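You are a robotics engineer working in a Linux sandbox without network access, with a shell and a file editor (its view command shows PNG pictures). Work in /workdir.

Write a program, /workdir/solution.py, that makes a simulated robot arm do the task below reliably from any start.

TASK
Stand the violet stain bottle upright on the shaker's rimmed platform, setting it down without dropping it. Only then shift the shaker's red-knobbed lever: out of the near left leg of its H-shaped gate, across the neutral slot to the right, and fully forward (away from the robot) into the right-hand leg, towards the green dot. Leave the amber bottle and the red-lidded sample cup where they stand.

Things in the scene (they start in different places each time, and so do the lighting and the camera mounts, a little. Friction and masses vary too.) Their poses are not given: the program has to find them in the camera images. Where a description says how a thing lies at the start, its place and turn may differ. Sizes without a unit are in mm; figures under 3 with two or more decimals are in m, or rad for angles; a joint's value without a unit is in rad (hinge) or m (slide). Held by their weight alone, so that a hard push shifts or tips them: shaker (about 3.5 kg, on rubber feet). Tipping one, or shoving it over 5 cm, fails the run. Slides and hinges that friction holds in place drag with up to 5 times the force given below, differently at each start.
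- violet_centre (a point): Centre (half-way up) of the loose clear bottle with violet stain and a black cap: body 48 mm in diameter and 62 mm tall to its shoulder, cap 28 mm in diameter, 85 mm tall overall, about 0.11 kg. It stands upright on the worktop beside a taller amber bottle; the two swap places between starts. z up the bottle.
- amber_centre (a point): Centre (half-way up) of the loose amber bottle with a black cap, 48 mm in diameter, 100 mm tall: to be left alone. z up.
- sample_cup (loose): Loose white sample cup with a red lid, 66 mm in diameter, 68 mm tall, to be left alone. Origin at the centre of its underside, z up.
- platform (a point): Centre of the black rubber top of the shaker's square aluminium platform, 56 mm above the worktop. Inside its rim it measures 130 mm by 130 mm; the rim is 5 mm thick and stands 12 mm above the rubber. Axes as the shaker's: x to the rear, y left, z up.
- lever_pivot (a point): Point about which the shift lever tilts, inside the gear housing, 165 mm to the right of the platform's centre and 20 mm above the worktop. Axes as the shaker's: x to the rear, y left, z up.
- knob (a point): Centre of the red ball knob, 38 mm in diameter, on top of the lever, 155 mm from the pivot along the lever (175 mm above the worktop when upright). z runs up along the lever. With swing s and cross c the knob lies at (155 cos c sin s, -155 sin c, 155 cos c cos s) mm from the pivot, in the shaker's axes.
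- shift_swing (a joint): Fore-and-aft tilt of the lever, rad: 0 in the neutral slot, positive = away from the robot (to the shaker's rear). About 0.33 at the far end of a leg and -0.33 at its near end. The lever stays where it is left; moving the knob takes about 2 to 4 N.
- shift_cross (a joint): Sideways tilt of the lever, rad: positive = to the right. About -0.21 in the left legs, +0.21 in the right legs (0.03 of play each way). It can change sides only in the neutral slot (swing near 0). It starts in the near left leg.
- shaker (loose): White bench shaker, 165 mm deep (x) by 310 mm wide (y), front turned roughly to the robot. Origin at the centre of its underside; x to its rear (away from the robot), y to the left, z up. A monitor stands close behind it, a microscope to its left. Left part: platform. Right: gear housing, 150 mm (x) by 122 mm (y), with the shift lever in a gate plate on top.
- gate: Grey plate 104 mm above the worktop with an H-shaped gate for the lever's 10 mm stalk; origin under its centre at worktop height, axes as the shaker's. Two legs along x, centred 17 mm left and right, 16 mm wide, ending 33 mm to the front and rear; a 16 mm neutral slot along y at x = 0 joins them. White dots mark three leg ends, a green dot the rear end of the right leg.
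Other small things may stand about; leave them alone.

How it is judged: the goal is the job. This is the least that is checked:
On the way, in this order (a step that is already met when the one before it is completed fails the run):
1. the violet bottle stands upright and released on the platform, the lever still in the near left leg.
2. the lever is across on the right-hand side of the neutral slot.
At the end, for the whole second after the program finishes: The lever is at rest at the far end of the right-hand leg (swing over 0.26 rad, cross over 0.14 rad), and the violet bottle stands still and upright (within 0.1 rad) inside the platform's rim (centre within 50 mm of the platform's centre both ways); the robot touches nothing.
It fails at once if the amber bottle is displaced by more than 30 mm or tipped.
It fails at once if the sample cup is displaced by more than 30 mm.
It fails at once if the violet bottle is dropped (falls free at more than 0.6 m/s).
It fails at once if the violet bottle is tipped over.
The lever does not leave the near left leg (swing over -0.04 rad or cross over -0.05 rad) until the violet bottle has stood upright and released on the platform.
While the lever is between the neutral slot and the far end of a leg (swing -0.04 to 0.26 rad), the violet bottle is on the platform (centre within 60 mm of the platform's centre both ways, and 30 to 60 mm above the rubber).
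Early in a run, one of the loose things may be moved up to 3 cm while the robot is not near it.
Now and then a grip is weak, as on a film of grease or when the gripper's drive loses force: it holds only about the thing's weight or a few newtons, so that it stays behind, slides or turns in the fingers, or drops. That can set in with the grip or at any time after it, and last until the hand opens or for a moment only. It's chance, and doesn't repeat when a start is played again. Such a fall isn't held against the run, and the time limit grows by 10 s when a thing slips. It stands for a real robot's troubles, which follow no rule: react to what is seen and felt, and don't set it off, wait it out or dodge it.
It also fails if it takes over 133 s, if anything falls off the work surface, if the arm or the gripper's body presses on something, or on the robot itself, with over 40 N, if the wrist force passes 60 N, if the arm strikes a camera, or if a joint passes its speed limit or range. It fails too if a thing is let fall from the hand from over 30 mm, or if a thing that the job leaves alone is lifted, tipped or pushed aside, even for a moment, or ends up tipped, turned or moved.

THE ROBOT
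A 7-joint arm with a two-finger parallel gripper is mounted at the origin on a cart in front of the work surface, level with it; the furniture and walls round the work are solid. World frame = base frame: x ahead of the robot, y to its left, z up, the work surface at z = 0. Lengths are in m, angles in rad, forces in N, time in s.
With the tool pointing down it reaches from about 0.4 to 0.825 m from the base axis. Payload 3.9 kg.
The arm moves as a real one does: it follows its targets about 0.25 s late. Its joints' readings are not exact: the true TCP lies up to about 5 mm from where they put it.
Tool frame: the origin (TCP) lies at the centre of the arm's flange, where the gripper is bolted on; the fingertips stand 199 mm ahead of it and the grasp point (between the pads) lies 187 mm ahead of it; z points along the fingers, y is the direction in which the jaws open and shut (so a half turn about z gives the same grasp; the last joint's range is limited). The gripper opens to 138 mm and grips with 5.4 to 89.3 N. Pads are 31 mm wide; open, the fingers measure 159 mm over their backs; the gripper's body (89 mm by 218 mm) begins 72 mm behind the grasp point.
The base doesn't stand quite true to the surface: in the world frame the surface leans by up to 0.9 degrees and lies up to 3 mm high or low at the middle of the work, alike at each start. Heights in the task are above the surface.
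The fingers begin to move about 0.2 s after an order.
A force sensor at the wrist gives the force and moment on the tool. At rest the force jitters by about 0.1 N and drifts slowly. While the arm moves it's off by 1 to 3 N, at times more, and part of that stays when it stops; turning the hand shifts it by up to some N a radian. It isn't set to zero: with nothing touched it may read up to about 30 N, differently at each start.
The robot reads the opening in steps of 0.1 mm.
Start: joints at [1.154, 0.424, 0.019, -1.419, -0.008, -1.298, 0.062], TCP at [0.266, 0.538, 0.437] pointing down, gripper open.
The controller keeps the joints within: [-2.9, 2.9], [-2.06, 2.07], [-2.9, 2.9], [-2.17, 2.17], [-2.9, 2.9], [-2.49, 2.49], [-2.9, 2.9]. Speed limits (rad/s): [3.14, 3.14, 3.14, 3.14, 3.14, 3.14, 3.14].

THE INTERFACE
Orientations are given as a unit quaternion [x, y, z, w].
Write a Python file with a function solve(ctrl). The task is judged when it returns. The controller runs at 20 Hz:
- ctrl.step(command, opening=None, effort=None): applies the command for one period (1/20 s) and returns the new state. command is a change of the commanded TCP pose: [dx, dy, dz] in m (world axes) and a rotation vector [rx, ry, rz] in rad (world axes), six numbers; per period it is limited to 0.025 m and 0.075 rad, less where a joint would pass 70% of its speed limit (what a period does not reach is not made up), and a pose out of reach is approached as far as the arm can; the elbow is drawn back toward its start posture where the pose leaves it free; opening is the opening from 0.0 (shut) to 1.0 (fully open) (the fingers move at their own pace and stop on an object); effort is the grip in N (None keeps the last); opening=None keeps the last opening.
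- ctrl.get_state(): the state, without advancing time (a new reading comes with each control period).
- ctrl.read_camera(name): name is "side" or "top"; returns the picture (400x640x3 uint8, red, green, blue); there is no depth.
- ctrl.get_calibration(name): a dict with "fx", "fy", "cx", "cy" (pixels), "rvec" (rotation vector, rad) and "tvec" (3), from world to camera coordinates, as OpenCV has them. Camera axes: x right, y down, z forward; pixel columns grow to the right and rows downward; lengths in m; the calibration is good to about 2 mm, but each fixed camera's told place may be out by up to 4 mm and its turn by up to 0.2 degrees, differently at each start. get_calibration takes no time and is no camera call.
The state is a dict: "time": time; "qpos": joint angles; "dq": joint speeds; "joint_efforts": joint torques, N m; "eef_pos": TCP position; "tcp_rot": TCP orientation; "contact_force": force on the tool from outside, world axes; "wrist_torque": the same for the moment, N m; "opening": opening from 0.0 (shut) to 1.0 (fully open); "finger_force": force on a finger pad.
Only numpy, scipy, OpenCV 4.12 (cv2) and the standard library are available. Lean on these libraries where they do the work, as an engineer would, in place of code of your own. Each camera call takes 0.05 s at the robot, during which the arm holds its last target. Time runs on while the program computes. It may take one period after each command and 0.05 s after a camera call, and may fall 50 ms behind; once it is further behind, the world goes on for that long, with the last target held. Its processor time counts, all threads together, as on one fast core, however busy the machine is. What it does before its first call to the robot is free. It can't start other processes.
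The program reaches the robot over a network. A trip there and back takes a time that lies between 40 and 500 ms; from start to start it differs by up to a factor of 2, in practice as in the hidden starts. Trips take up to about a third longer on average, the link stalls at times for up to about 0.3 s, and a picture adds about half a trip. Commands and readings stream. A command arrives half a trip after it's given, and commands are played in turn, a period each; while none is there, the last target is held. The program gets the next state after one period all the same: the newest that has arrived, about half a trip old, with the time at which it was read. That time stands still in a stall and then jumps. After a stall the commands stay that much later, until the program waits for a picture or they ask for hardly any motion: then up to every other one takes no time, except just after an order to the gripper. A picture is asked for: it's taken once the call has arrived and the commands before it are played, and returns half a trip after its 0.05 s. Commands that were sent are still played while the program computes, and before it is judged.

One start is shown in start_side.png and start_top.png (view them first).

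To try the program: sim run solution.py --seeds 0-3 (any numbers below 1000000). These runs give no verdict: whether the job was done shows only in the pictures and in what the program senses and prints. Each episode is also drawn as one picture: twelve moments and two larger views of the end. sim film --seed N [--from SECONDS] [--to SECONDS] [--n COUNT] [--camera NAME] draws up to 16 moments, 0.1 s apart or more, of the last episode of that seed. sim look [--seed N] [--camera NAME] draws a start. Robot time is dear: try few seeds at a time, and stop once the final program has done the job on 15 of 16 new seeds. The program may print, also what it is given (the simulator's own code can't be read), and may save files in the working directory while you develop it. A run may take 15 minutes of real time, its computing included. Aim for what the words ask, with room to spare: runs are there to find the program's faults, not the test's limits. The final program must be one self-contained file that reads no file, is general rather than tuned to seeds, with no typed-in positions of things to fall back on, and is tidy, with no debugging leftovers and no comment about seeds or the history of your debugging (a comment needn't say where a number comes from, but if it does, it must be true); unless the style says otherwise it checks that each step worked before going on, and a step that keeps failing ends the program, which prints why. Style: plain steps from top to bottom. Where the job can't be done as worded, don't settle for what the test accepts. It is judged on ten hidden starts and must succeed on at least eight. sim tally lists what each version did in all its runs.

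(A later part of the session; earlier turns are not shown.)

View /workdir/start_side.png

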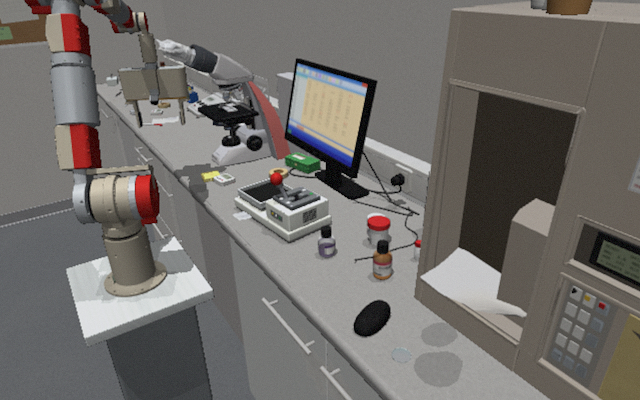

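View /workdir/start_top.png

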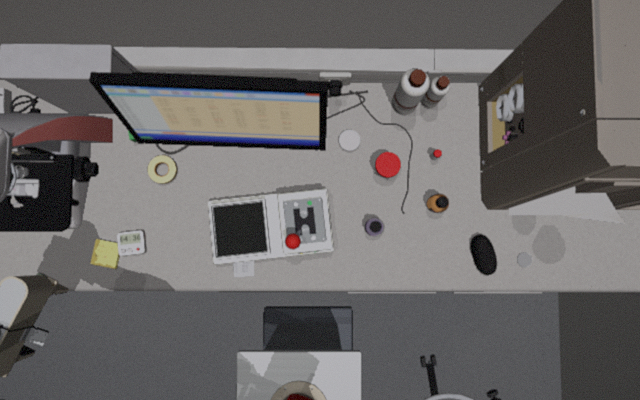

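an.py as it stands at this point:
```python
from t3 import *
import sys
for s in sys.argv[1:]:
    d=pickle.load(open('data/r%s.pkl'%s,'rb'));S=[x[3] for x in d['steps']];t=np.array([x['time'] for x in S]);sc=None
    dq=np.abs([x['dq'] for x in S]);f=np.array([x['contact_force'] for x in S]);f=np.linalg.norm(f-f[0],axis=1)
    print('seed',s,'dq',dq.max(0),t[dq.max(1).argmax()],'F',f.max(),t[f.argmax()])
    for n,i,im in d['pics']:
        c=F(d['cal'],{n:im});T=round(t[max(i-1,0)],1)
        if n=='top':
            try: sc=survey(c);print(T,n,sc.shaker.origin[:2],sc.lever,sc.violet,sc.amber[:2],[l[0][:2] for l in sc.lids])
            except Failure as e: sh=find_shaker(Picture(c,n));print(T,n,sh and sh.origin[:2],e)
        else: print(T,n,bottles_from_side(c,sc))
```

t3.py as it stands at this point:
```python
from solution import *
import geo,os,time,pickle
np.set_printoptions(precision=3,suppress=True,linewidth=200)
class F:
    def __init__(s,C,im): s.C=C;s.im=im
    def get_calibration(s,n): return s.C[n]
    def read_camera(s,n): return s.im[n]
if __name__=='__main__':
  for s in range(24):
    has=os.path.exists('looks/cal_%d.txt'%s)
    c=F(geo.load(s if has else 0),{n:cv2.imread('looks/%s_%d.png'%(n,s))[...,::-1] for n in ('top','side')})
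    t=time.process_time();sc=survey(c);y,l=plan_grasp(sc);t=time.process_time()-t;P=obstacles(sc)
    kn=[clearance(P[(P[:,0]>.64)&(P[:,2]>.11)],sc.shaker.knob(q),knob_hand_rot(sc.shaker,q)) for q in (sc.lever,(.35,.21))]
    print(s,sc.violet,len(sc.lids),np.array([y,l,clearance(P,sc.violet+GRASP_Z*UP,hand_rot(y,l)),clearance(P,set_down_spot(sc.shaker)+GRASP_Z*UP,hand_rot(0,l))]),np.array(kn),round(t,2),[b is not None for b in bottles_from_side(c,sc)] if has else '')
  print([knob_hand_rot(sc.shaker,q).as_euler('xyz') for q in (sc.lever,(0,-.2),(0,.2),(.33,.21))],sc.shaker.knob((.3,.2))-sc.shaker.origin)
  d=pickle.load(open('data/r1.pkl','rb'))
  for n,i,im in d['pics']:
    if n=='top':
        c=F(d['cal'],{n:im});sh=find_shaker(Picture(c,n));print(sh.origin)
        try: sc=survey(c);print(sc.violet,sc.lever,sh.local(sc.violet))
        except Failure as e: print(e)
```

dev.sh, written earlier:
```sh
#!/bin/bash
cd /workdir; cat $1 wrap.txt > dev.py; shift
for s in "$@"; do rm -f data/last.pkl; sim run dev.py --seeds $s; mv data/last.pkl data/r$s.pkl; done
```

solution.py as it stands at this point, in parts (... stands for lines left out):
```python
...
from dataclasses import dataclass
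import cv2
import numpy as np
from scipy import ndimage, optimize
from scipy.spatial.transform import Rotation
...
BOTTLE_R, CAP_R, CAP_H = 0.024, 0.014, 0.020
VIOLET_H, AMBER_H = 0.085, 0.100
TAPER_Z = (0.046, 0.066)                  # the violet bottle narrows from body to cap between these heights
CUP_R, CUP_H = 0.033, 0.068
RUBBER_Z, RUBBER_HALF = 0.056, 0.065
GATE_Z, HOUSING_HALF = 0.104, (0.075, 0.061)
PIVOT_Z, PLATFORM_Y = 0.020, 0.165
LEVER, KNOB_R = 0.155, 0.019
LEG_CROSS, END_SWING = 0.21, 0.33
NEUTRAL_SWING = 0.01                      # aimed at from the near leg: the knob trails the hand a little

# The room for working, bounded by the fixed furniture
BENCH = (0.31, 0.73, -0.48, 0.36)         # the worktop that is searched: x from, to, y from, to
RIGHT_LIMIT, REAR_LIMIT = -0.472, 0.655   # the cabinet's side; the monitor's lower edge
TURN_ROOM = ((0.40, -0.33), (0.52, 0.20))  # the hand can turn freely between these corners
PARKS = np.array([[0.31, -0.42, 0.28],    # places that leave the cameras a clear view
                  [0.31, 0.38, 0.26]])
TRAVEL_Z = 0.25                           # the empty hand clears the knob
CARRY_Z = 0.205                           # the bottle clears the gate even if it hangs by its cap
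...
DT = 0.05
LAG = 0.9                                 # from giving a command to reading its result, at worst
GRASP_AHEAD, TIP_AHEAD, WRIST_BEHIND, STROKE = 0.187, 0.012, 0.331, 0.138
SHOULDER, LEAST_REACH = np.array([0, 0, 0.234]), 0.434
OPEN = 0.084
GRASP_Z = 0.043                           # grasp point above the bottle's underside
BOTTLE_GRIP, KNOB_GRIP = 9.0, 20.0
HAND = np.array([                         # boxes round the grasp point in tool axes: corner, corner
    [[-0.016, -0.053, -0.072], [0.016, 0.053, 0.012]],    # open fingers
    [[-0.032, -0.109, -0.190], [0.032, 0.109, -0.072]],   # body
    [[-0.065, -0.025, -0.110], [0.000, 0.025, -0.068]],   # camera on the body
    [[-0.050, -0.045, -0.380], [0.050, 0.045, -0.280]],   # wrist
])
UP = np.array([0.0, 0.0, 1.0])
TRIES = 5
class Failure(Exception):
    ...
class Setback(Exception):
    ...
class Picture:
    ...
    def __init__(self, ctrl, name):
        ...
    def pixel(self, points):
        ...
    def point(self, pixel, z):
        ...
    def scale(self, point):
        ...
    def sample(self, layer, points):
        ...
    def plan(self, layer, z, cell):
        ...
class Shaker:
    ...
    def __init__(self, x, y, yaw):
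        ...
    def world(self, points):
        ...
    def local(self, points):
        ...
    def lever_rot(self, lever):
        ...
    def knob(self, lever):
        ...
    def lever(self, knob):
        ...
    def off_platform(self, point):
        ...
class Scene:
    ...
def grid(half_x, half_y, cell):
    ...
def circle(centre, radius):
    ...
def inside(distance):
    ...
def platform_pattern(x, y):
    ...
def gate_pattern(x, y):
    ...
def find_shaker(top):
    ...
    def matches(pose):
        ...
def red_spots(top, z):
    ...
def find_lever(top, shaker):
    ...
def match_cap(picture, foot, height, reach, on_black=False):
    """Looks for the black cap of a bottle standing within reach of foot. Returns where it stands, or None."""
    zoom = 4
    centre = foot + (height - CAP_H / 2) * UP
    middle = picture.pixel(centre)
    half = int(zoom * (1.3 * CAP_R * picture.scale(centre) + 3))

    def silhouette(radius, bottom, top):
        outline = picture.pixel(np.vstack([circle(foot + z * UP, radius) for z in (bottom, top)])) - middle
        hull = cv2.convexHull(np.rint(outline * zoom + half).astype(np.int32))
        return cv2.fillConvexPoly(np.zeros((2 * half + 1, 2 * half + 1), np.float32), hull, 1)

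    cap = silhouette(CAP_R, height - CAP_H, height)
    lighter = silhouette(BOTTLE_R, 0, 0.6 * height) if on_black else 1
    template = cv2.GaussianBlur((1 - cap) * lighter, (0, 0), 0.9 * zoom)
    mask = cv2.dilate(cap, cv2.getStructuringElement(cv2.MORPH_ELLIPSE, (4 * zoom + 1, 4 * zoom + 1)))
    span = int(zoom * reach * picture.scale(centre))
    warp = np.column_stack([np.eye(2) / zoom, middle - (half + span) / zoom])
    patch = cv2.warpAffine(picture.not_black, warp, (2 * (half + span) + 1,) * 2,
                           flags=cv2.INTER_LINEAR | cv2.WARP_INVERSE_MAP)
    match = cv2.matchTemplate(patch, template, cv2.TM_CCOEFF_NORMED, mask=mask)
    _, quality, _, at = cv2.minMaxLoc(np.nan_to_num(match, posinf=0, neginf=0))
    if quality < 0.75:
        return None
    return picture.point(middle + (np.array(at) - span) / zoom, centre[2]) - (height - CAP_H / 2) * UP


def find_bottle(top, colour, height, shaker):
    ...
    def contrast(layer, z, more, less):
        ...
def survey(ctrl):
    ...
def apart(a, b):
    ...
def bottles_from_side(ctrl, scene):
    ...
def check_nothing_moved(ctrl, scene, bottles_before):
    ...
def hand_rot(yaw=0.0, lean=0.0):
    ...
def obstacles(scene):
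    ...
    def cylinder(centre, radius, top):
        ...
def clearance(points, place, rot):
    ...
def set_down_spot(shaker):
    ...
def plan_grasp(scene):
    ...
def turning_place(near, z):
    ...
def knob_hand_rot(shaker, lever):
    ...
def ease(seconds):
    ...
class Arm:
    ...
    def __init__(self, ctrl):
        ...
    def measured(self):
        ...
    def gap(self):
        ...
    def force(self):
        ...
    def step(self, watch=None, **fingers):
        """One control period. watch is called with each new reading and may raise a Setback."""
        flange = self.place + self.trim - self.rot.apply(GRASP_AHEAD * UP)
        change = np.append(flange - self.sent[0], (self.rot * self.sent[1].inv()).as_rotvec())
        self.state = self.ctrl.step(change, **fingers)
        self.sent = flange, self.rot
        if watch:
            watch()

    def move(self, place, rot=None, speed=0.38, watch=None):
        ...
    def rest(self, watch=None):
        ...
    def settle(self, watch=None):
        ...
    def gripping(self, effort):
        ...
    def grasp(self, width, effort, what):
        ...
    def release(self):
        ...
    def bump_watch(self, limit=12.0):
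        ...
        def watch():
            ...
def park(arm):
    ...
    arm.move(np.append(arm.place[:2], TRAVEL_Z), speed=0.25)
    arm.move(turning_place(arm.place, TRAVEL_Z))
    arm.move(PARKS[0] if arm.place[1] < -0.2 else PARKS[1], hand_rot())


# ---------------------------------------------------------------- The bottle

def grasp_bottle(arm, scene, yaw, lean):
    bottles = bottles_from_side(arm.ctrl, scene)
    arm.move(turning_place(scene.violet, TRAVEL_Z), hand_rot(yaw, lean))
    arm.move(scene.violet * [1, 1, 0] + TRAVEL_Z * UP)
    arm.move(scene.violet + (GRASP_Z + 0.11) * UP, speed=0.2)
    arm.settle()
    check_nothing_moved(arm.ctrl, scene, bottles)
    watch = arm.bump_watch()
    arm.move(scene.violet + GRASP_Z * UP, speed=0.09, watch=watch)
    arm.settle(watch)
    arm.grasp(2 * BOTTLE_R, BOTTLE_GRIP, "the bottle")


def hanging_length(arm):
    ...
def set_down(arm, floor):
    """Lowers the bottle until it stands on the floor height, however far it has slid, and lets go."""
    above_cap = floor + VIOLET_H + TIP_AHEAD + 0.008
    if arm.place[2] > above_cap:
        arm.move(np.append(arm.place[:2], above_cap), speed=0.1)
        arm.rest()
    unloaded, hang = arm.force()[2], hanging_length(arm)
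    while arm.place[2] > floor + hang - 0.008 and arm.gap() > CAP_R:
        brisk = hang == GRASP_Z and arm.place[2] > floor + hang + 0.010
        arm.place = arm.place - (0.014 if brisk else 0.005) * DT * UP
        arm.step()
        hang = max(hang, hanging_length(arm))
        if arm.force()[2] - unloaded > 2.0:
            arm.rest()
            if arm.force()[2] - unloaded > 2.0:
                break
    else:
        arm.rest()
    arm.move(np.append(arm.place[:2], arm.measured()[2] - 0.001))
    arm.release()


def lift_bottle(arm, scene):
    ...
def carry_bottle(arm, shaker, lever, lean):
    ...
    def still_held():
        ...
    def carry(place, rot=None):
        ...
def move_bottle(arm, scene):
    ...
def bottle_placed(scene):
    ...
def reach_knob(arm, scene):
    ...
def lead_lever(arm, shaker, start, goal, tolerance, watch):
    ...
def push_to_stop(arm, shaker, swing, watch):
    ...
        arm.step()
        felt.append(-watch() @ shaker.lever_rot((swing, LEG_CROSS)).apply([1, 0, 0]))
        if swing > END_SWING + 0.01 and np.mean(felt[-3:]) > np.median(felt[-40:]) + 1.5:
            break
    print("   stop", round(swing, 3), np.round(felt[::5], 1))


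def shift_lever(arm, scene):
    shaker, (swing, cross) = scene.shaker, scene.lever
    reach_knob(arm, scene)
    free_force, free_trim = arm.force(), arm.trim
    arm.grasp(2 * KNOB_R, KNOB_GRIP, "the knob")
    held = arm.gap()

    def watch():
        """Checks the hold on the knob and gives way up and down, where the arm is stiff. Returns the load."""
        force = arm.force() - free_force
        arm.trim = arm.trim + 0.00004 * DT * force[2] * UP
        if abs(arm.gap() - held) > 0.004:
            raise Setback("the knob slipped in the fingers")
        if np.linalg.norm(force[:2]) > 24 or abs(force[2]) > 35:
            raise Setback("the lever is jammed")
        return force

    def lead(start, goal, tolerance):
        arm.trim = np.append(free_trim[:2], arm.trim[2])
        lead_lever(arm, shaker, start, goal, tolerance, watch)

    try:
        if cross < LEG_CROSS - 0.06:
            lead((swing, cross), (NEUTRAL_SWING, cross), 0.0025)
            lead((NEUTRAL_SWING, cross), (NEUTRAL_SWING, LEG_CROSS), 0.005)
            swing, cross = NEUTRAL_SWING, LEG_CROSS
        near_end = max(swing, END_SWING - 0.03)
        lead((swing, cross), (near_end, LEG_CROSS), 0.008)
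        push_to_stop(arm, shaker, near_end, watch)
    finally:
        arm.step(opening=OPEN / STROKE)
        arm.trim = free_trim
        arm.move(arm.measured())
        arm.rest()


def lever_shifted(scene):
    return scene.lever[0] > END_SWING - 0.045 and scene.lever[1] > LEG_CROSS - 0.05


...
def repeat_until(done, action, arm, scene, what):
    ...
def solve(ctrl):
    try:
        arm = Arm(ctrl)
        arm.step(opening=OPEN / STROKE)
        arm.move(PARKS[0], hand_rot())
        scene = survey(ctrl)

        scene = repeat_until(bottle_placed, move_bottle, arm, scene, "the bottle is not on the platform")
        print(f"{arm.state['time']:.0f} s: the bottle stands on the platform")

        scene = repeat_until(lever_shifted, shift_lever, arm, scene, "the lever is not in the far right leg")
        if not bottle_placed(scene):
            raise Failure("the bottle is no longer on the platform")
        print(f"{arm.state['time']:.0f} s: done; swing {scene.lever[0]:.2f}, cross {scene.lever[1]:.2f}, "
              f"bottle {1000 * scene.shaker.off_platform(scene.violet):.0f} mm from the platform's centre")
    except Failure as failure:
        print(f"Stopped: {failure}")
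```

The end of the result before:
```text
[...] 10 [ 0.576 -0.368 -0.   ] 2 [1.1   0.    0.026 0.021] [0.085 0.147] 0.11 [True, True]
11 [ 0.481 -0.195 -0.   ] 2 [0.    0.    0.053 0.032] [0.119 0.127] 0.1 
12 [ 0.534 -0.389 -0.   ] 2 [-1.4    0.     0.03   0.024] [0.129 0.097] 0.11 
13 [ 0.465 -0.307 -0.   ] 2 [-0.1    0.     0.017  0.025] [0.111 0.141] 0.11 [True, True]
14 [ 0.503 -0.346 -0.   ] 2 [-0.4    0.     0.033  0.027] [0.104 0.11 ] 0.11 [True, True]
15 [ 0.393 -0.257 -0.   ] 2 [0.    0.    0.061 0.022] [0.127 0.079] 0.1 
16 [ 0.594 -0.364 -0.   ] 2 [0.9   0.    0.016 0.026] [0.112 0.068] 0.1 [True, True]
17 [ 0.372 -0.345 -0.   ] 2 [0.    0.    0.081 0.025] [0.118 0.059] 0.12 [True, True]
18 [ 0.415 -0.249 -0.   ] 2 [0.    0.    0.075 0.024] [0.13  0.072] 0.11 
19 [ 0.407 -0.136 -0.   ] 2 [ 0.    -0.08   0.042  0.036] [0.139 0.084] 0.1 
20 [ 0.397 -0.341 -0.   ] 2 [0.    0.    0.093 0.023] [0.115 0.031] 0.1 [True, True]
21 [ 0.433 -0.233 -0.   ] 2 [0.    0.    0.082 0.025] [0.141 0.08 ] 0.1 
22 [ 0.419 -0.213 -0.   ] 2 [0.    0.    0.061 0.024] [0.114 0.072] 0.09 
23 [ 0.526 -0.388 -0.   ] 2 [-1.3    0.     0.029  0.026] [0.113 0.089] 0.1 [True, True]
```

```bash
cd /workdir; ./dev.sh solution.py 20 100 101 102 103 | grep -v -e '^1 run' -e drawn -e printed:
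```

```text
seed 20: ran (73.13 s, 0.22 s of it while the program computed)
  peaks (forces smoothed over 0.04 s; joint_speed as a share of its limit): {'wrist_N': 20.46, 'joint_speed': 0.46}
    10 s: a bottle has moved
    44 s: the bottle stands on the platform
       lead [ 0.01       -0.21015718] 2.5 [ 2.5 -0.4  0.9] [-3.3  8.2  8.6]
       lead [0.01 0.21] 3.2 [ 4.6 -3.2  2.9] [ 1.8 10.1 -1.9]
       lead [0.3  0.21] 7.9 [ 7.9 -4.1  0.8] [-2.7  7.6  8.6]
       stop 0.415 [4.6 5.  4.7 5.1 5.  5.2 5.4 5.  4.7 5.6 5.6 5.2 5.2 5.3 5.3 5.5 5.4 6.5]
    71 s: done; swing 0.33, cross 0.23, bottle 9 mm from the platform's centre
seed 100: ran (71.65 s, 0.2 s of it while the program computed)
  peaks (forces smoothed over 0.04 s; joint_speed as a share of its limit): {'wrist_N': 20.48, 'joint_speed': 0.45}
    10 s: the shaker has moved
    42 s: the bottle stands on the platform
       lead [ 0.01       -0.20606685] 5.9 [ 6.2  0.4 -1.8] [-2.5  5.7  4. ]
       lead [ 0.01       -0.20606685] 0.5 [ 0.8  1.3 -1.8] [-2.5  5.2  3.4]
       lead [0.01 0.21] 2.5 [ 1.9 -3.   0.7] [ 4.1  7.2 -9. ]
       lead [0.3  0.21] 8.3 [ 7.3 -5.7 -1. ] [-2.2  8.7  4.4]
       lead [0.3  0.21] 3.0 [ 2.  -5.3  0.2] [-3.5  7.3  0.5]
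       stop 0.371 [4.9 4.7 4.9 4.5 4.9 5.5 4.6 5.1 5.4 5.1 5.9]
    69 s: done; swing 0.33, cross 0.24, bottle 9 mm from the platform's centre
seed 101: ran (100.97 s, 0.3 s of it while the program computed)
  peaks (forces smoothed over 0.04 s; joint_speed as a share of its limit): {'wrist_N': 20.42, 'joint_speed': 0.46}
    12 s: a bottle has moved
    35 s: the bottle slid in the fingers
    73 s: the bottle stands on the platform
       lead [ 0.01       -0.22443828] -0.2 [-0.2 -0.1  0.1] [-3.8  2.3  3.8]
       lead [0.01 0.21] 1.8 [-0.4 -1.8  0.7] [0.2 7.5 0.9]
       lead [0.3  0.21] 1.9 [ 2.  -1.9 -0.3] [-2.3  5.3  5. ]
       stop 0.386 [3.5 3.4 3.7 3.6 3.7 3.7 3.6 3.8 3.6 4.  4.  3.4 4.1 5.6]
    99 s: done; swing 0.32, cross 0.19, bottle 16 mm from the platform's centre
seed 102: ran (69.13 s, 0.22 s of it while the program computed)
  peaks (forces smoothed over 0.04 s; joint_speed as a share of its limit): {'wrist_N': 14.51, 'joint_speed': 0.46}
    10 s: a bottle has moved
    41 s: the bottle stands on the platform
       lead [ 0.01       -0.19303365] 4.2 [4.2 0.1 0.1] [-7.4  2.6  8.1]
       lead [ 0.01       -0.19303365] 1.2 [1.2 0.  0.1] [-7.4  2.2  7. ]
       lead [0.01 0.21] 1.7 [ 0.1 -1.7 -0.8] [-4.   2.9  0.4]
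       lead [0.3  0.21] 3.5 [ 3.4 -0.7 -1.8] [-5.1  0.8  8.7]
       stop 0.407 [7.5 7.6 7.5 7.6 7.7 7.7 7.6 7.6 7.6 7.4 7.4 7.4 7.2 7.3 7.4 7.5 8.6]
    67 s: done; swing 0.31, cross 0.21, bottle 18 mm from the platform's centre
seed 103: ran (87.41 s, 0.26 s of it while the program computed)
  peaks (forces smoothed over 0.04 s; joint_speed as a share of its limit): {'wrist_N': 18.42, 'joint_speed': 0.46}
    10 s: the shaker has moved
    28 s: the bottle slid in the fingers
    58 s: the bottle stands on the platform
       lead [ 0.01       -0.18678564] 3.3 [ 3.1  1.8 -2.7] [-4.6 -4.3 -1.5]
       lead [ 0.01       -0.18678564] 0.4 [ 0.3  1.1 -2.7] [-4.2 -4.7 -1.5]
       lead [0.01 0.21] 3.1 [-3.  -3.6 -5.1] [-4.3  0.5 11.3]
       lead [0.3  0.21] 0.6 [ 0.4  1.4 -5. ] [-3.2 -0.8  5.2]
       stop 0.385 [4.6 4.4 4.6 4.4 4.7 5.  4.8 4.9 4.9 4.9 4.8 5.2 5.4 6.9]
    85 s: done; swing 0.31, cross 0.17, bottle 22 mm from the platform's centre
```

```bash
cd /workdir; python3 an.py 100 101 102 103| sed 's/array//g' | grep -v -e side -e cannot | cut -c1-110; python3 plot.py 101 18 45; cp pics/p.png pics/p2.png; python3 plot.py 100 30 68
```

View /workdir/pics/p.png

View /workdir/pics/p2.png

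```text
seed 100 dq [1.252 0.649 0.775 0.459 0.518 0.492 1.129] 3.2917 F 21.339950578750045 38.6417
3.8 top [ 0.491 -0.101] [-0.185 -0.203] [ 0.406 -0.299 -0.   ] [ 0.571 -0.377] [([ 0.644, -0.227]), ([ 0.655, 
13.0 top [ 0.471 -0.094] [-0.184 -0.206] [ 0.406 -0.299 -0.   ] [ 0.571 -0.377] [([ 0.644, -0.227]), ([ 0.655,
42.3 top [ 0.471 -0.093] [-0.182 -0.206] [0.51  0.076 0.056] [ 0.571 -0.377] [([ 0.644, -0.227]), ([ 0.655, -0
69.2 top [ 0.471 -0.093] [0.327 0.239] [0.51  0.076 0.056] [ 0.571 -0.377] [([ 0.644, -0.227]), ([ 0.655, -0.3
seed 101 dq [1.319 0.664 0.775 0.492 0.519 0.532 1.185] 3.2667 F 20.46561930238095 70.3417
3.8 top [0.464 0.006] [-0.266 -0.225] [ 0.573 -0.37  -0.   ] [ 0.437 -0.257] [([ 0.658, -0.351]), ([ 0.626, -0
16.3 top [0.464 0.006] [-0.265 -0.226] [ 0.549 -0.386 -0.   ] [ 0.437 -0.257] [([ 0.658, -0.351]), ([ 0.626, -
39.4 top [0.464 0.006] [-0.265 -0.224] [ 0.545 -0.385 -0.   ] [ 0.437 -0.257] [([ 0.658, -0.351]), ([ 0.626, -
73.5 top [0.464 0.006] [-0.266 -0.224] [0.46  0.187 0.056] [ 0.437 -0.257] [([ 0.658, -0.351]), ([ 0.626, -0.2
98.5 top [0.464 0.006] [0.319 0.194] [0.46  0.187 0.056] [ 0.437 -0.257] [([ 0.658, -0.351]), ([ 0.626, -0.211
seed 102 dq [1.32  0.662 0.775 0.457 0.522 0.476 1.184] 3.1833 F 15.281650980633003 63.275
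3.8 top [0.525 0.048] [-0.302 -0.193] [ 0.492 -0.368 -0.   ] [ 0.411 -0.258] [([ 0.665, -0.206]), ([ 0.662, -0
12.3 top [0.525 0.048] [-0.302 -0.193] [ 0.471 -0.373 -0.   ] [ 0.411 -0.258] [([ 0.665, -0.206]), ([ 0.662, -
41.3 top [0.525 0.048] [-0.301 -0.193] [0.546 0.23  0.056] [ 0.411 -0.258] [([ 0.665, -0.206]), ([ 0.662, -0.3
67.0 top [0.525 0.048] [0.308 0.207] [0.546 0.23  0.056] [ 0.411 -0.258] [([ 0.665, -0.206]), ([ 0.662, -0.349
seed 103 dq [1.321 0.662 0.775 0.459 0.525 0.575 1.186] 3.2083 F 17.78666661370034 54.25
3.9 top [ 0.463 -0.136] [-0.311 -0.184] [ 0.369 -0.286 -0.   ] [ 0.545 -0.328] [([ 0.697, -0.229]), ([ 0.657, 
13.0 top [ 0.479 -0.115] [-0.308 -0.187] [ 0.369 -0.286 -0.   ] [ 0.545 -0.328] [([ 0.697, -0.229]), ([ 0.657,
30.1 top [ 0.479 -0.115] [-0.308 -0.187] [ 0.366 -0.279 -0.   ] [ 0.546 -0.328] [([ 0.697, -0.229]), ([ 0.657,
57.8 top [ 0.479 -0.115] [-0.308 -0.187] [0.45  0.069 0.056] [ 0.545 -0.328] [([ 0.697, -0.229]), ([ 0.657, -0
85.2 top [ 0.479 -0.115] [0.314 0.173] [0.45  0.069 0.056] [ 0.546 -0.328] [([ 0.697, -0.229]), ([ 0.657, -0.3
```

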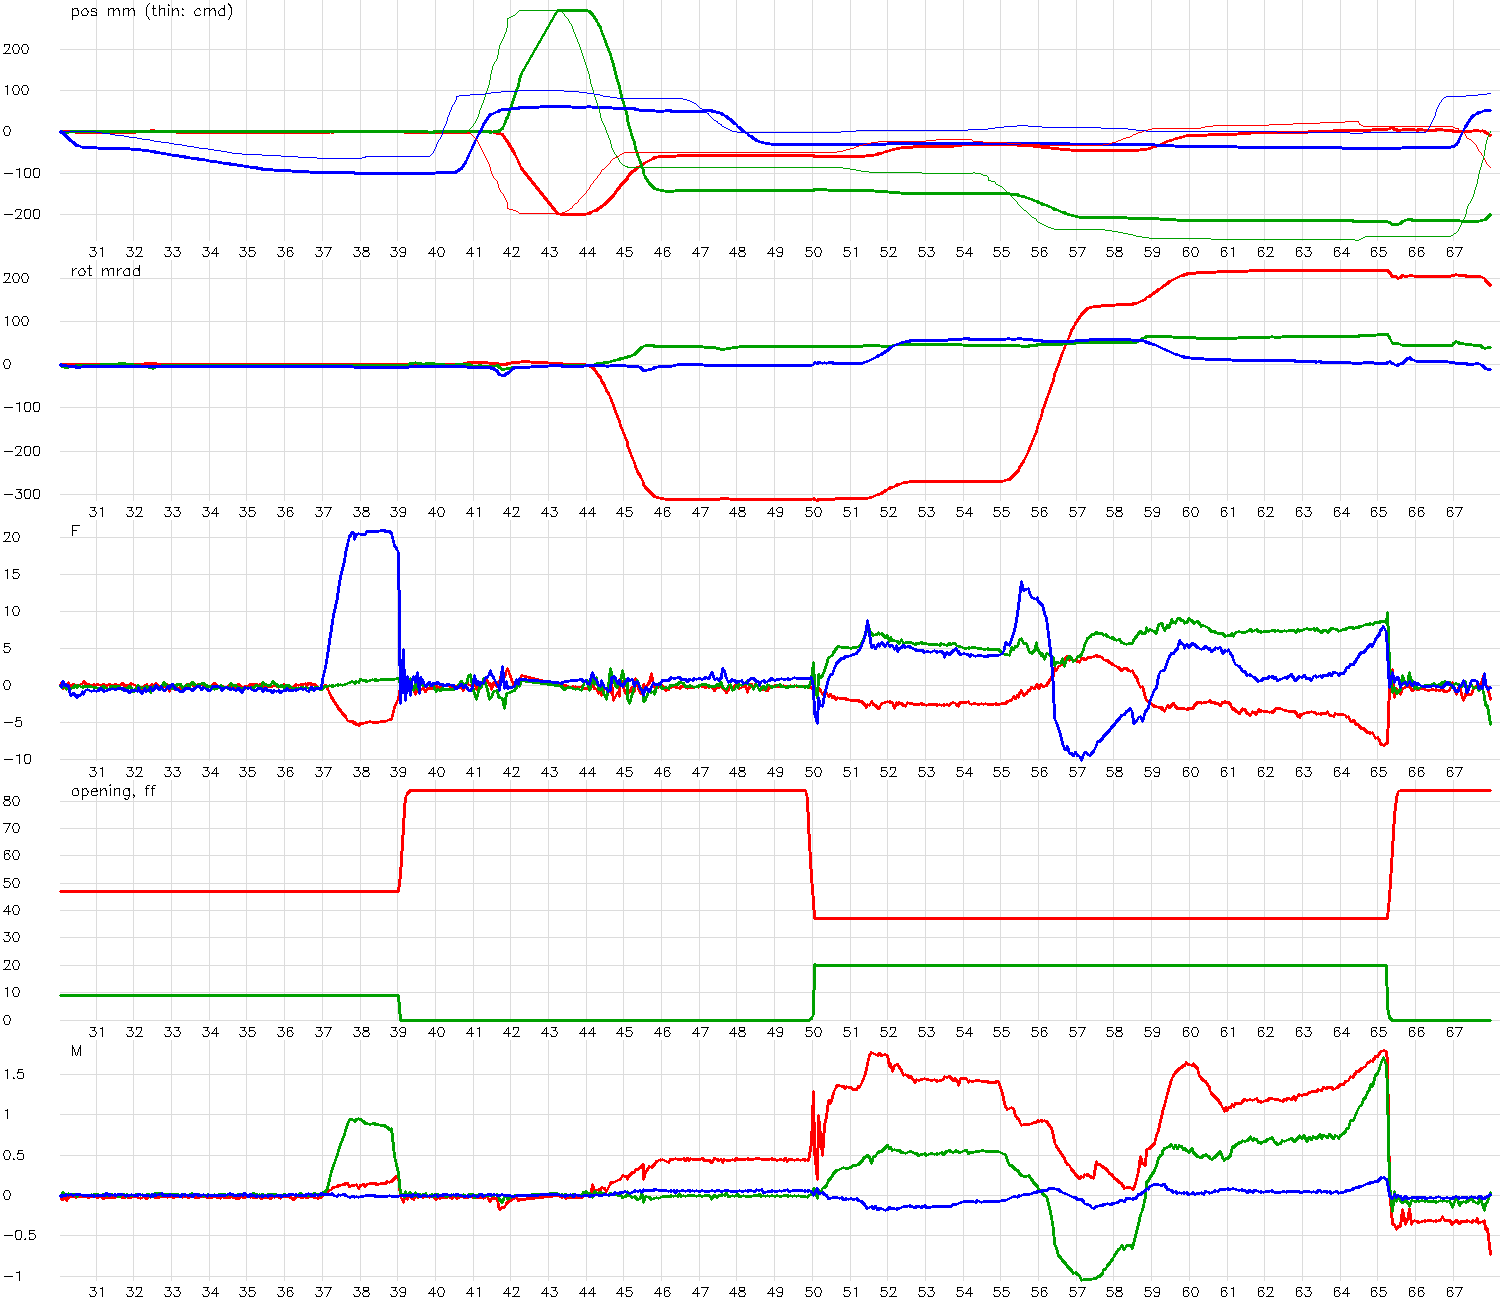

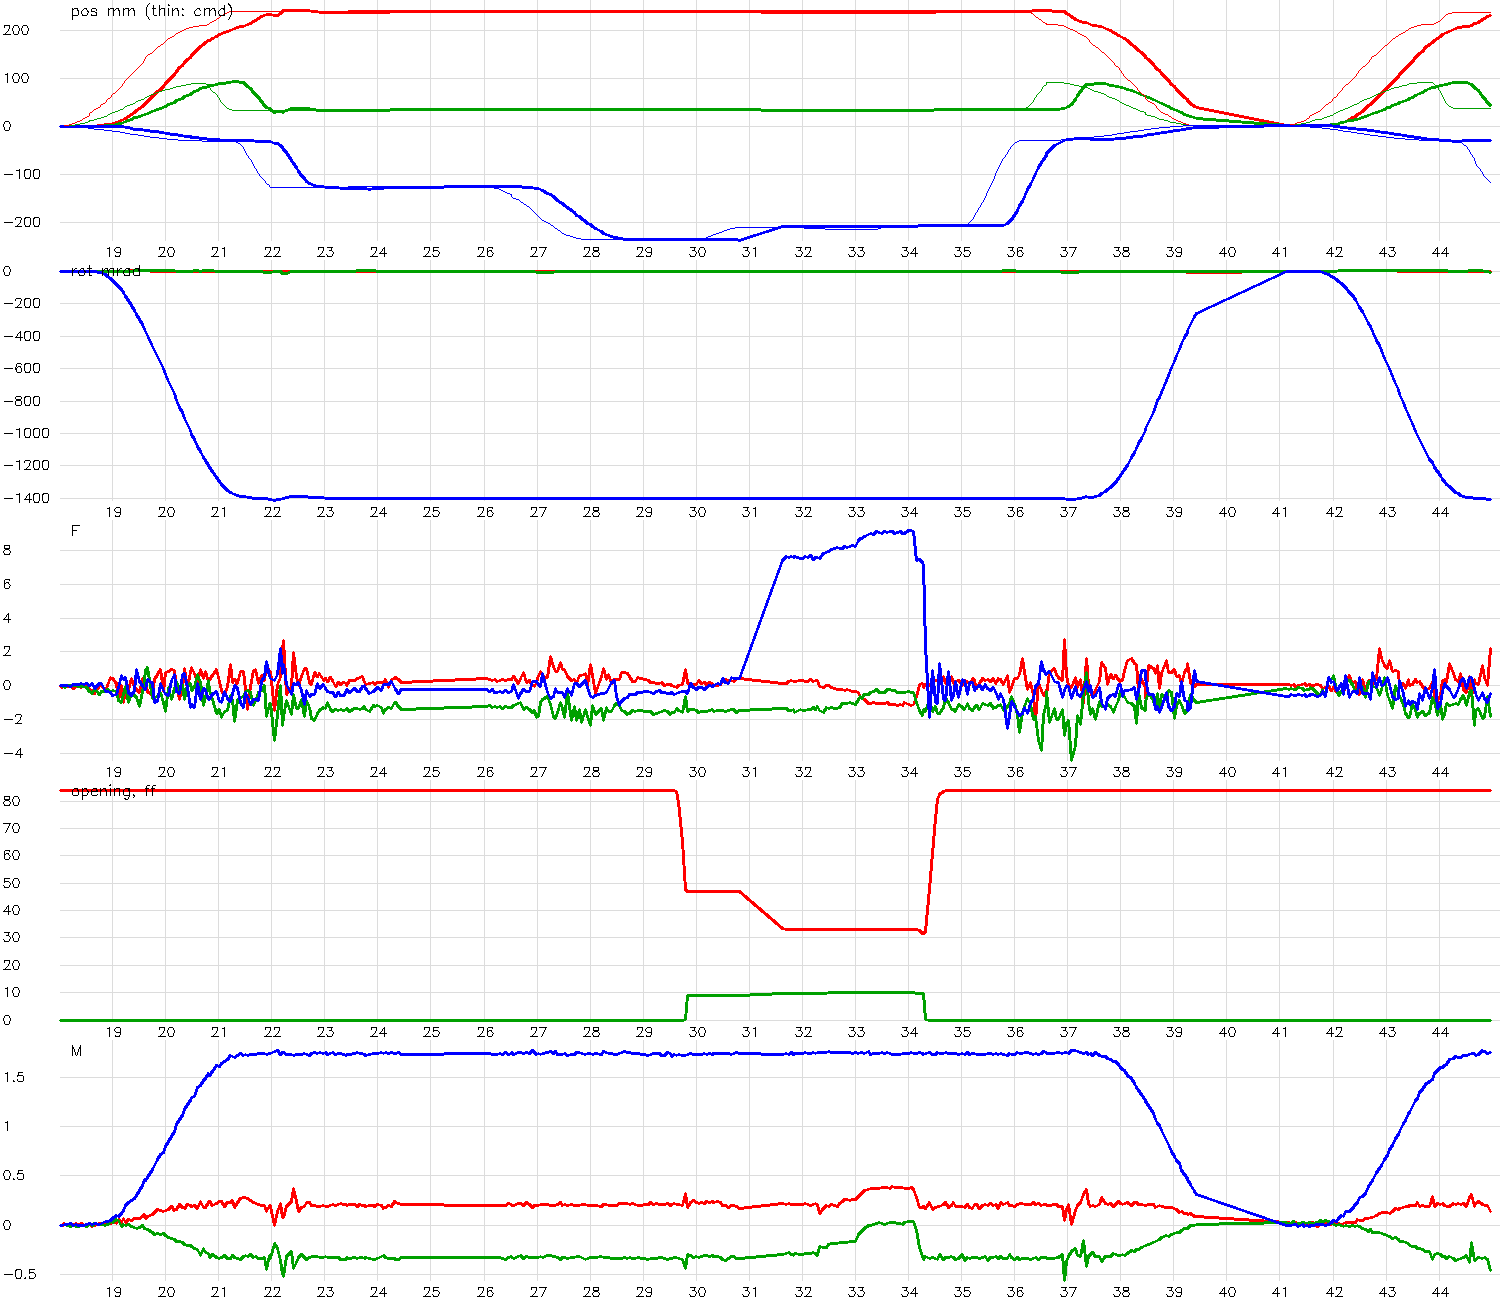

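```bash
cd /workdir; python3 - <<'E'
import re
s=open('solution.py').read()
def rep(a,b):
    global s
    assert s.count(a)==1,(a,s.count(a)); s=s.replace(a,b)
s=re.sub(r' *print\("   (lead|stop)".*\n','',s)
rep('''        flange = self.place + self.trim - self.rot.apply(GRASP_AHEAD * UP)
        change = np.append(flange - self.sent[0], (self.rot * self.sent[1].inv()).as_rotvec())
        self.state = self.ctrl.step(change, **fingers)
        self.sent = flange, self.rot
''','''        shift = self.place + self.trim - self.rot.apply(GRASP_AHEAD * UP) - self.sent[0]
        shift *= MAX_STEP / max(np.linalg.norm(shift), MAX_STEP)
        self.state = self.ctrl.step(np.append(shift, (self.rot * self.sent[1].inv()).as_rotvec()), **fingers)
        self.sent = self.sent[0] + shift, self.rot
''')
rep("DT = 0.05\n","DT, MAX_STEP = 0.05, 0.024\n")
rep("at worst","about")
rep("0.014 if brisk else 0.005","0.014 if brisk else 0.0035")
rep("abs(arm.gap() - held) > 0.004:","abs(arm.gap() - held) > 0.004 or not arm.gripping(KNOB_GRIP):")
rep("force[:2]) > 24","force[:2]) > 20")
rep("scene.lever[1] > LEG_CROSS - 0.05","scene.lever[1] > LEG_CROSS - 0.06")
rep("quality < 0.75","quality < 0.8")
rep("def shift_lever(arm, scene):\n",'def shift_lever(arm, scene):\n    """Takes the lever from wherever it is to neutral, across to the right, and forward to the stop."""\n')
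rep("    def lead(start, goal, tolerance):\n",'    def lead(start, goal, tolerance):\n        """One straight, begun without the push that the one before needed."""\n')
rep("def grasp_bottle(arm, scene, yaw, lean):\n",'def grasp_bottle(arm, scene, yaw, lean):\n    """Hovers over the bottle, makes sure that things are still where they were, and grips its body."""\n')
rep('''        arm = Arm(ctrl)
        arm.step''','''        # 1. Find the things.
        arm = Arm(ctrl)
        arm.step''')
rep("        scene = repeat_until(bottle_placed","        # 2. Stand the bottle on the platform.\n        scene = repeat_until(bottle_placed")
rep("        scene = repeat_until(lever_shifted","        # 3. Only then shift the lever.\n        scene = repeat_until(lever_shifted")
open('solution.py','w').write(s)
E
./dev.sh solution.py 104 105 106 107 108 109 | grep -v -e '^1 run' -e drawn -e printed:
```

```text
seed 104: ran (67.63 s, 0.15 s of it while the program computed)
  peaks (forces smoothed over 0.04 s; joint_speed as a share of its limit): {'wrist_N': 15.36, 'joint_speed': 0.46}
    37 s: the bottle stands on the platform
    65 s: done; swing 0.30, cross 0.22, bottle 11 mm from the platform's centre
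seed 105: ran (101.11 s, 0.29 s of it while the program computed)
  peaks (forces smoothed over 0.04 s; joint_speed as a share of its limit): {'wrist_N': 21.29, 'joint_speed': 0.38}
    11 s: the shaker has moved
    33 s: the bottle slid in the fingers
    70 s: the bottle stands on the platform
    99 s: done; swing 0.31, cross 0.16, bottle 18 mm from the platform's centre
seed 106: ran (77.97 s, 0.19 s of it while the program computed)
  peaks (forces smoothed over 0.04 s; joint_speed as a share of its limit): {'wrist_N': 16.44, 'joint_speed': 0.46}
    10 s: the shaker has moved
    47 s: the bottle stands on the platform
    75 s: done; swing 0.32, cross 0.22, bottle 12 mm from the platform's centre
seed 107: ran (84.42 s, 0.23 s of it while the program computed)
  peaks (forces smoothed over 0.04 s; joint_speed as a share of its limit): {'wrist_N': 17.87, 'joint_speed': 0.44}
    13 s: a bottle has moved
    54 s: the bottle stands on the platform
    82 s: done; swing 0.31, cross 0.23, bottle 12 mm from the platform's centre
seed 108: ran (72.11 s, 0.18 s of it while the program computed)
  peaks (forces smoothed over 0.04 s; joint_speed as a share of its limit): {'wrist_N': 16.22, 'joint_speed': 0.46}
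    10 s: a bottle has moved
    43 s: the bottle stands on the platform
    70 s: done; swing 0.31, cross 0.22, bottle 11 mm from the platform's centre
seed 109: ran (75.91 s, 0.18 s of it while the program computed)
  peaks (forces smoothed over 0.04 s; joint_speed as a share of its limit): {'wrist_N': 19.66, 'joint_speed': 0.46}
    10 s: the shaker has moved
    44 s: the bottle stands on the platform
    73 s: done; swing 0.31, cross 0.23, bottle 8 mm from the platform's centre
```

```bash
cd /workdir; python3 plot.py 104 45 64; cat > end.py <<'E'
import pickle,sys
from t3 import *
tiles=[]
for s in sys.argv[1:]:
    d=pickle.load(open('data/r%s.pkl'%s,'rb'));c=F(d['cal'],{'top':d['pics'][-1][2]});top=Picture(c,'top');sh=find_shaker(top)
    x,y=grid(.09,.09,.0005);P=sh.world(np.stack([-x,-y,0*x+GATE_Z],-1).reshape(-1,3))
    im=np.stack([top.sample(c.im['top'][...,k].astype(float),P) for k in (2,1,0)],-1).reshape(*x.shape,3)
    im[(abs(abs(gate_pattern(-x,-y))-.5)<.06)]=(0,255,255);tiles.append(im)
cv2.imwrite('pics/m.png',np.vstack([np.hstack(tiles[i:i+3]) for i in (0,3)]).astype(np.uint8))
E
python3 end.py 104 105 106 107 103 100
```

View /workdir/pics/p.png

View /workdir/pics/m.png

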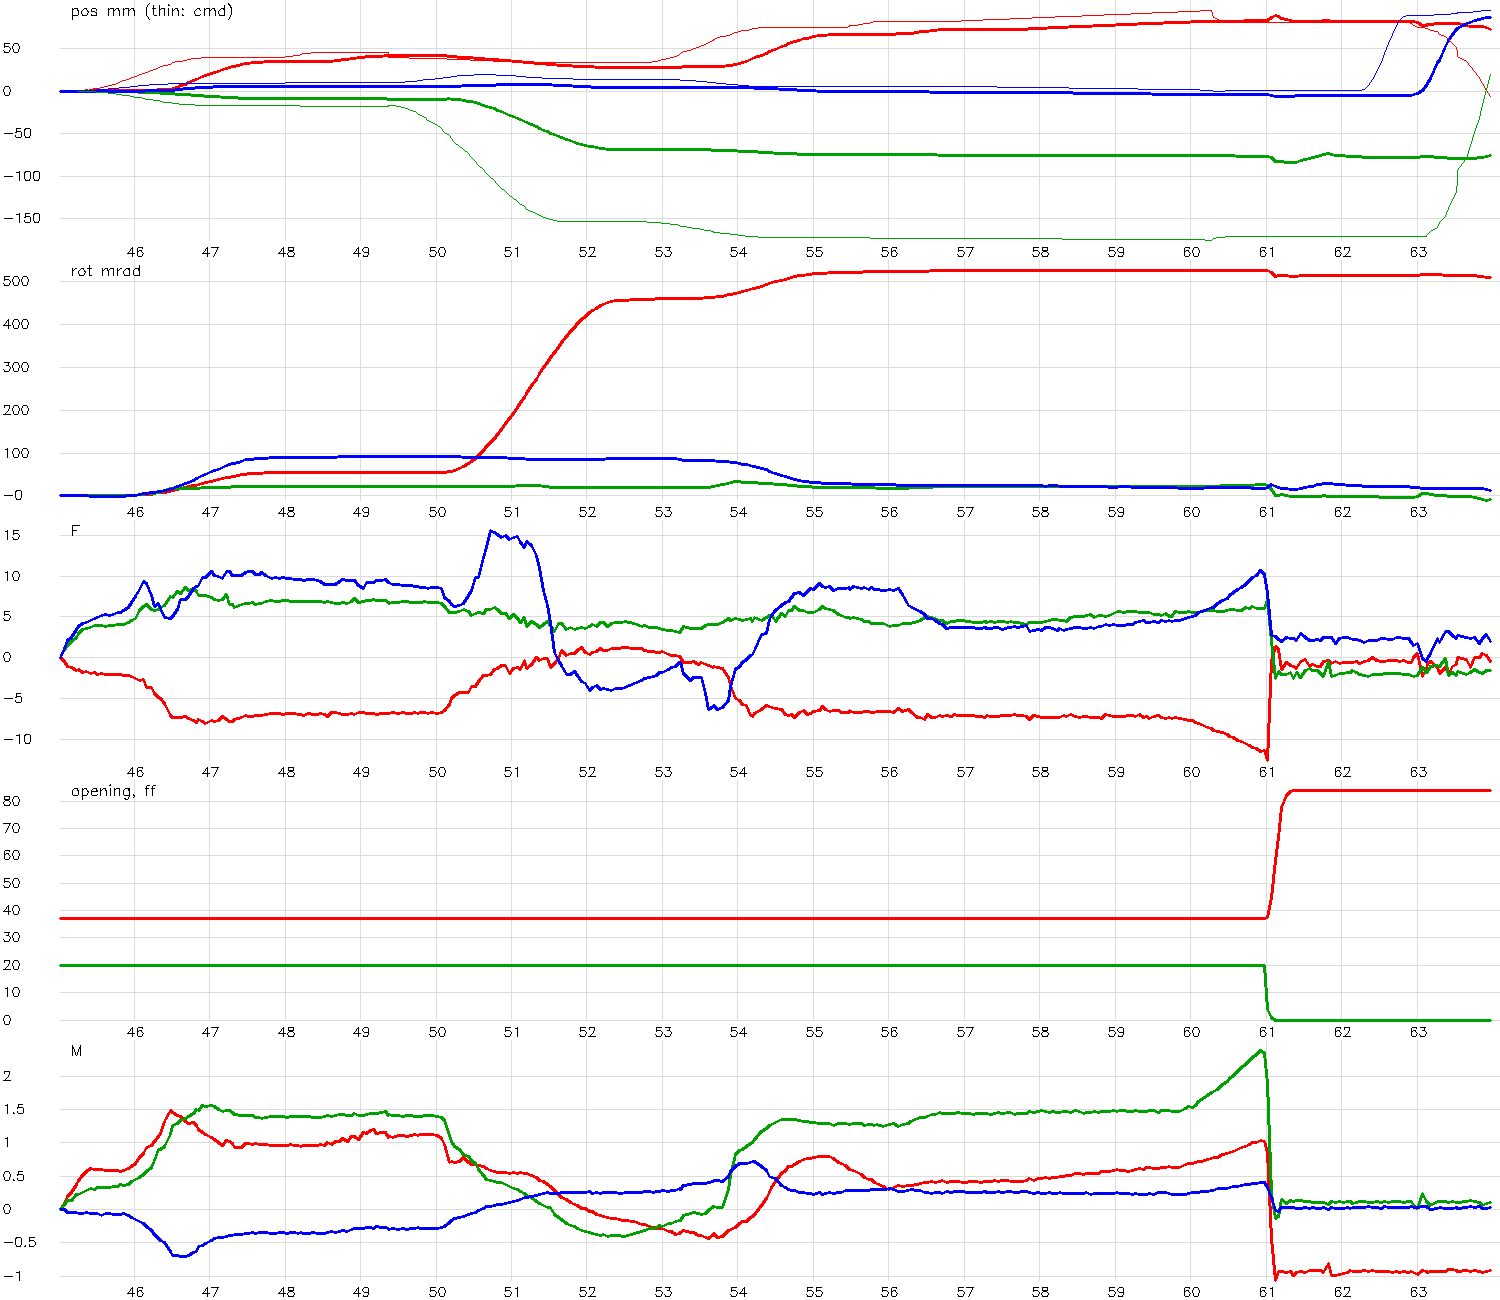

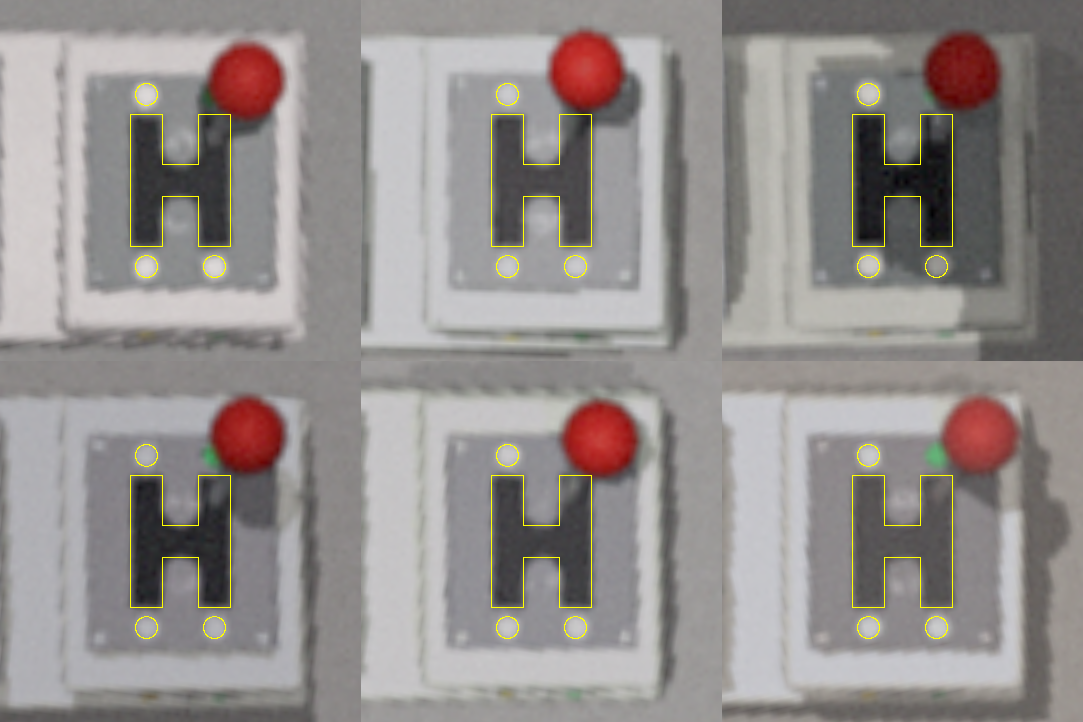

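```bash
cd /workdir; python3 - <<'E'
s=open('solution.py').read()
s=s.replace("if cross < LEG_CROSS - 0.06:","if cross < RIGHT_SIDE:").replace("scene.lever[1] > LEG_CROSS - 0.06","scene.lever[1] > RIGHT_SIDE")
s=s.replace("NEUTRAL_SWING = 0.01 ","RIGHT_SIDE = 0.145                        # beyond this cross the stalk is past the gate's divider\nNEUTRAL_SWING = 0.01 ",1)
open('solution.py','w').write(s)
w=open('wrap.txt').read().replace("s.steps.append((np","st=s.fake(st); s.steps.append((np").replace("    def get_state","""    n=0;k=0
    def fake(s,st):
        s.n=s.n+1 if st['finger_force']>18 else 0
        if s.k<2 and s.n==(30,85)[s.k]: s.k+=1; st=dict(st,opening=0.2)
        return st
    def get_state""")
open('inj.py','w').write(s+w)
E
sim run inj.py --seeds 110; mv data/last.pkl data/r110.pkl; python3 an.py 110 | sed 's/array//g' | grep -v -e side -e cannot | cut -c1-90
```

```text
seed 110: ran (113.44 s, 0.24 s of it while the program computed)
  peaks (forces smoothed over 0.04 s; joint_speed as a share of its limit): {'wrist_N': 17.37, 'joint_speed': 0.46}
  printed:
    12 s: the shaker has moved
    52 s: the bottle stands on the platform
    63 s: the knob slipped in the fingers
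    79 s: the knob slipped in the fingers
    111 s: done; swing 0.31, cross 0.22, bottle 11 mm from the platform's centre
seed 110 drawn, picture: /workdir/pics/film_32_110.png
1 run
seed 110 dq [1.373 0.659 0.774 0.458 0.518 0.581 1.186] 3.3083 F 18.32332651508804 78.1667
3.8 top [ 0.493 -0.081] [-0.196 -0.2  ] [ 0.459 -0.205 -0.   ] [ 0.557 -0.378] [([ 0.658, 
17.1 top [ 0.48  -0.102] [-0.195 -0.201] [ 0.459 -0.205 -0.   ] [ 0.557 -0.378] [([ 0.658,
24.1 top [ 0.48  -0.102] [-0.195 -0.203] [ 0.459 -0.202 -0.   ] [ 0.557 -0.378] [([ 0.658,
52.0 top [ 0.481 -0.103] [-0.196 -0.204] [0.478 0.074 0.056] [ 0.557 -0.378] [([ 0.658, -0
65.6 top [ 0.48  -0.102] [-0.101 -0.192] [0.478 0.074 0.056] [ 0.557 -0.378] [([ 0.658, -0
81.8 top [ 0.48  -0.102] [-0.027 -0.15 ] [0.478 0.074 0.056] [ 0.557 -0.378] [([ 0.658, -0
110.9 top [ 0.481 -0.102] [0.308 0.217] [0.478 0.074 0.056] [ 0.557 -0.378] [([ 0.658, -0.
```

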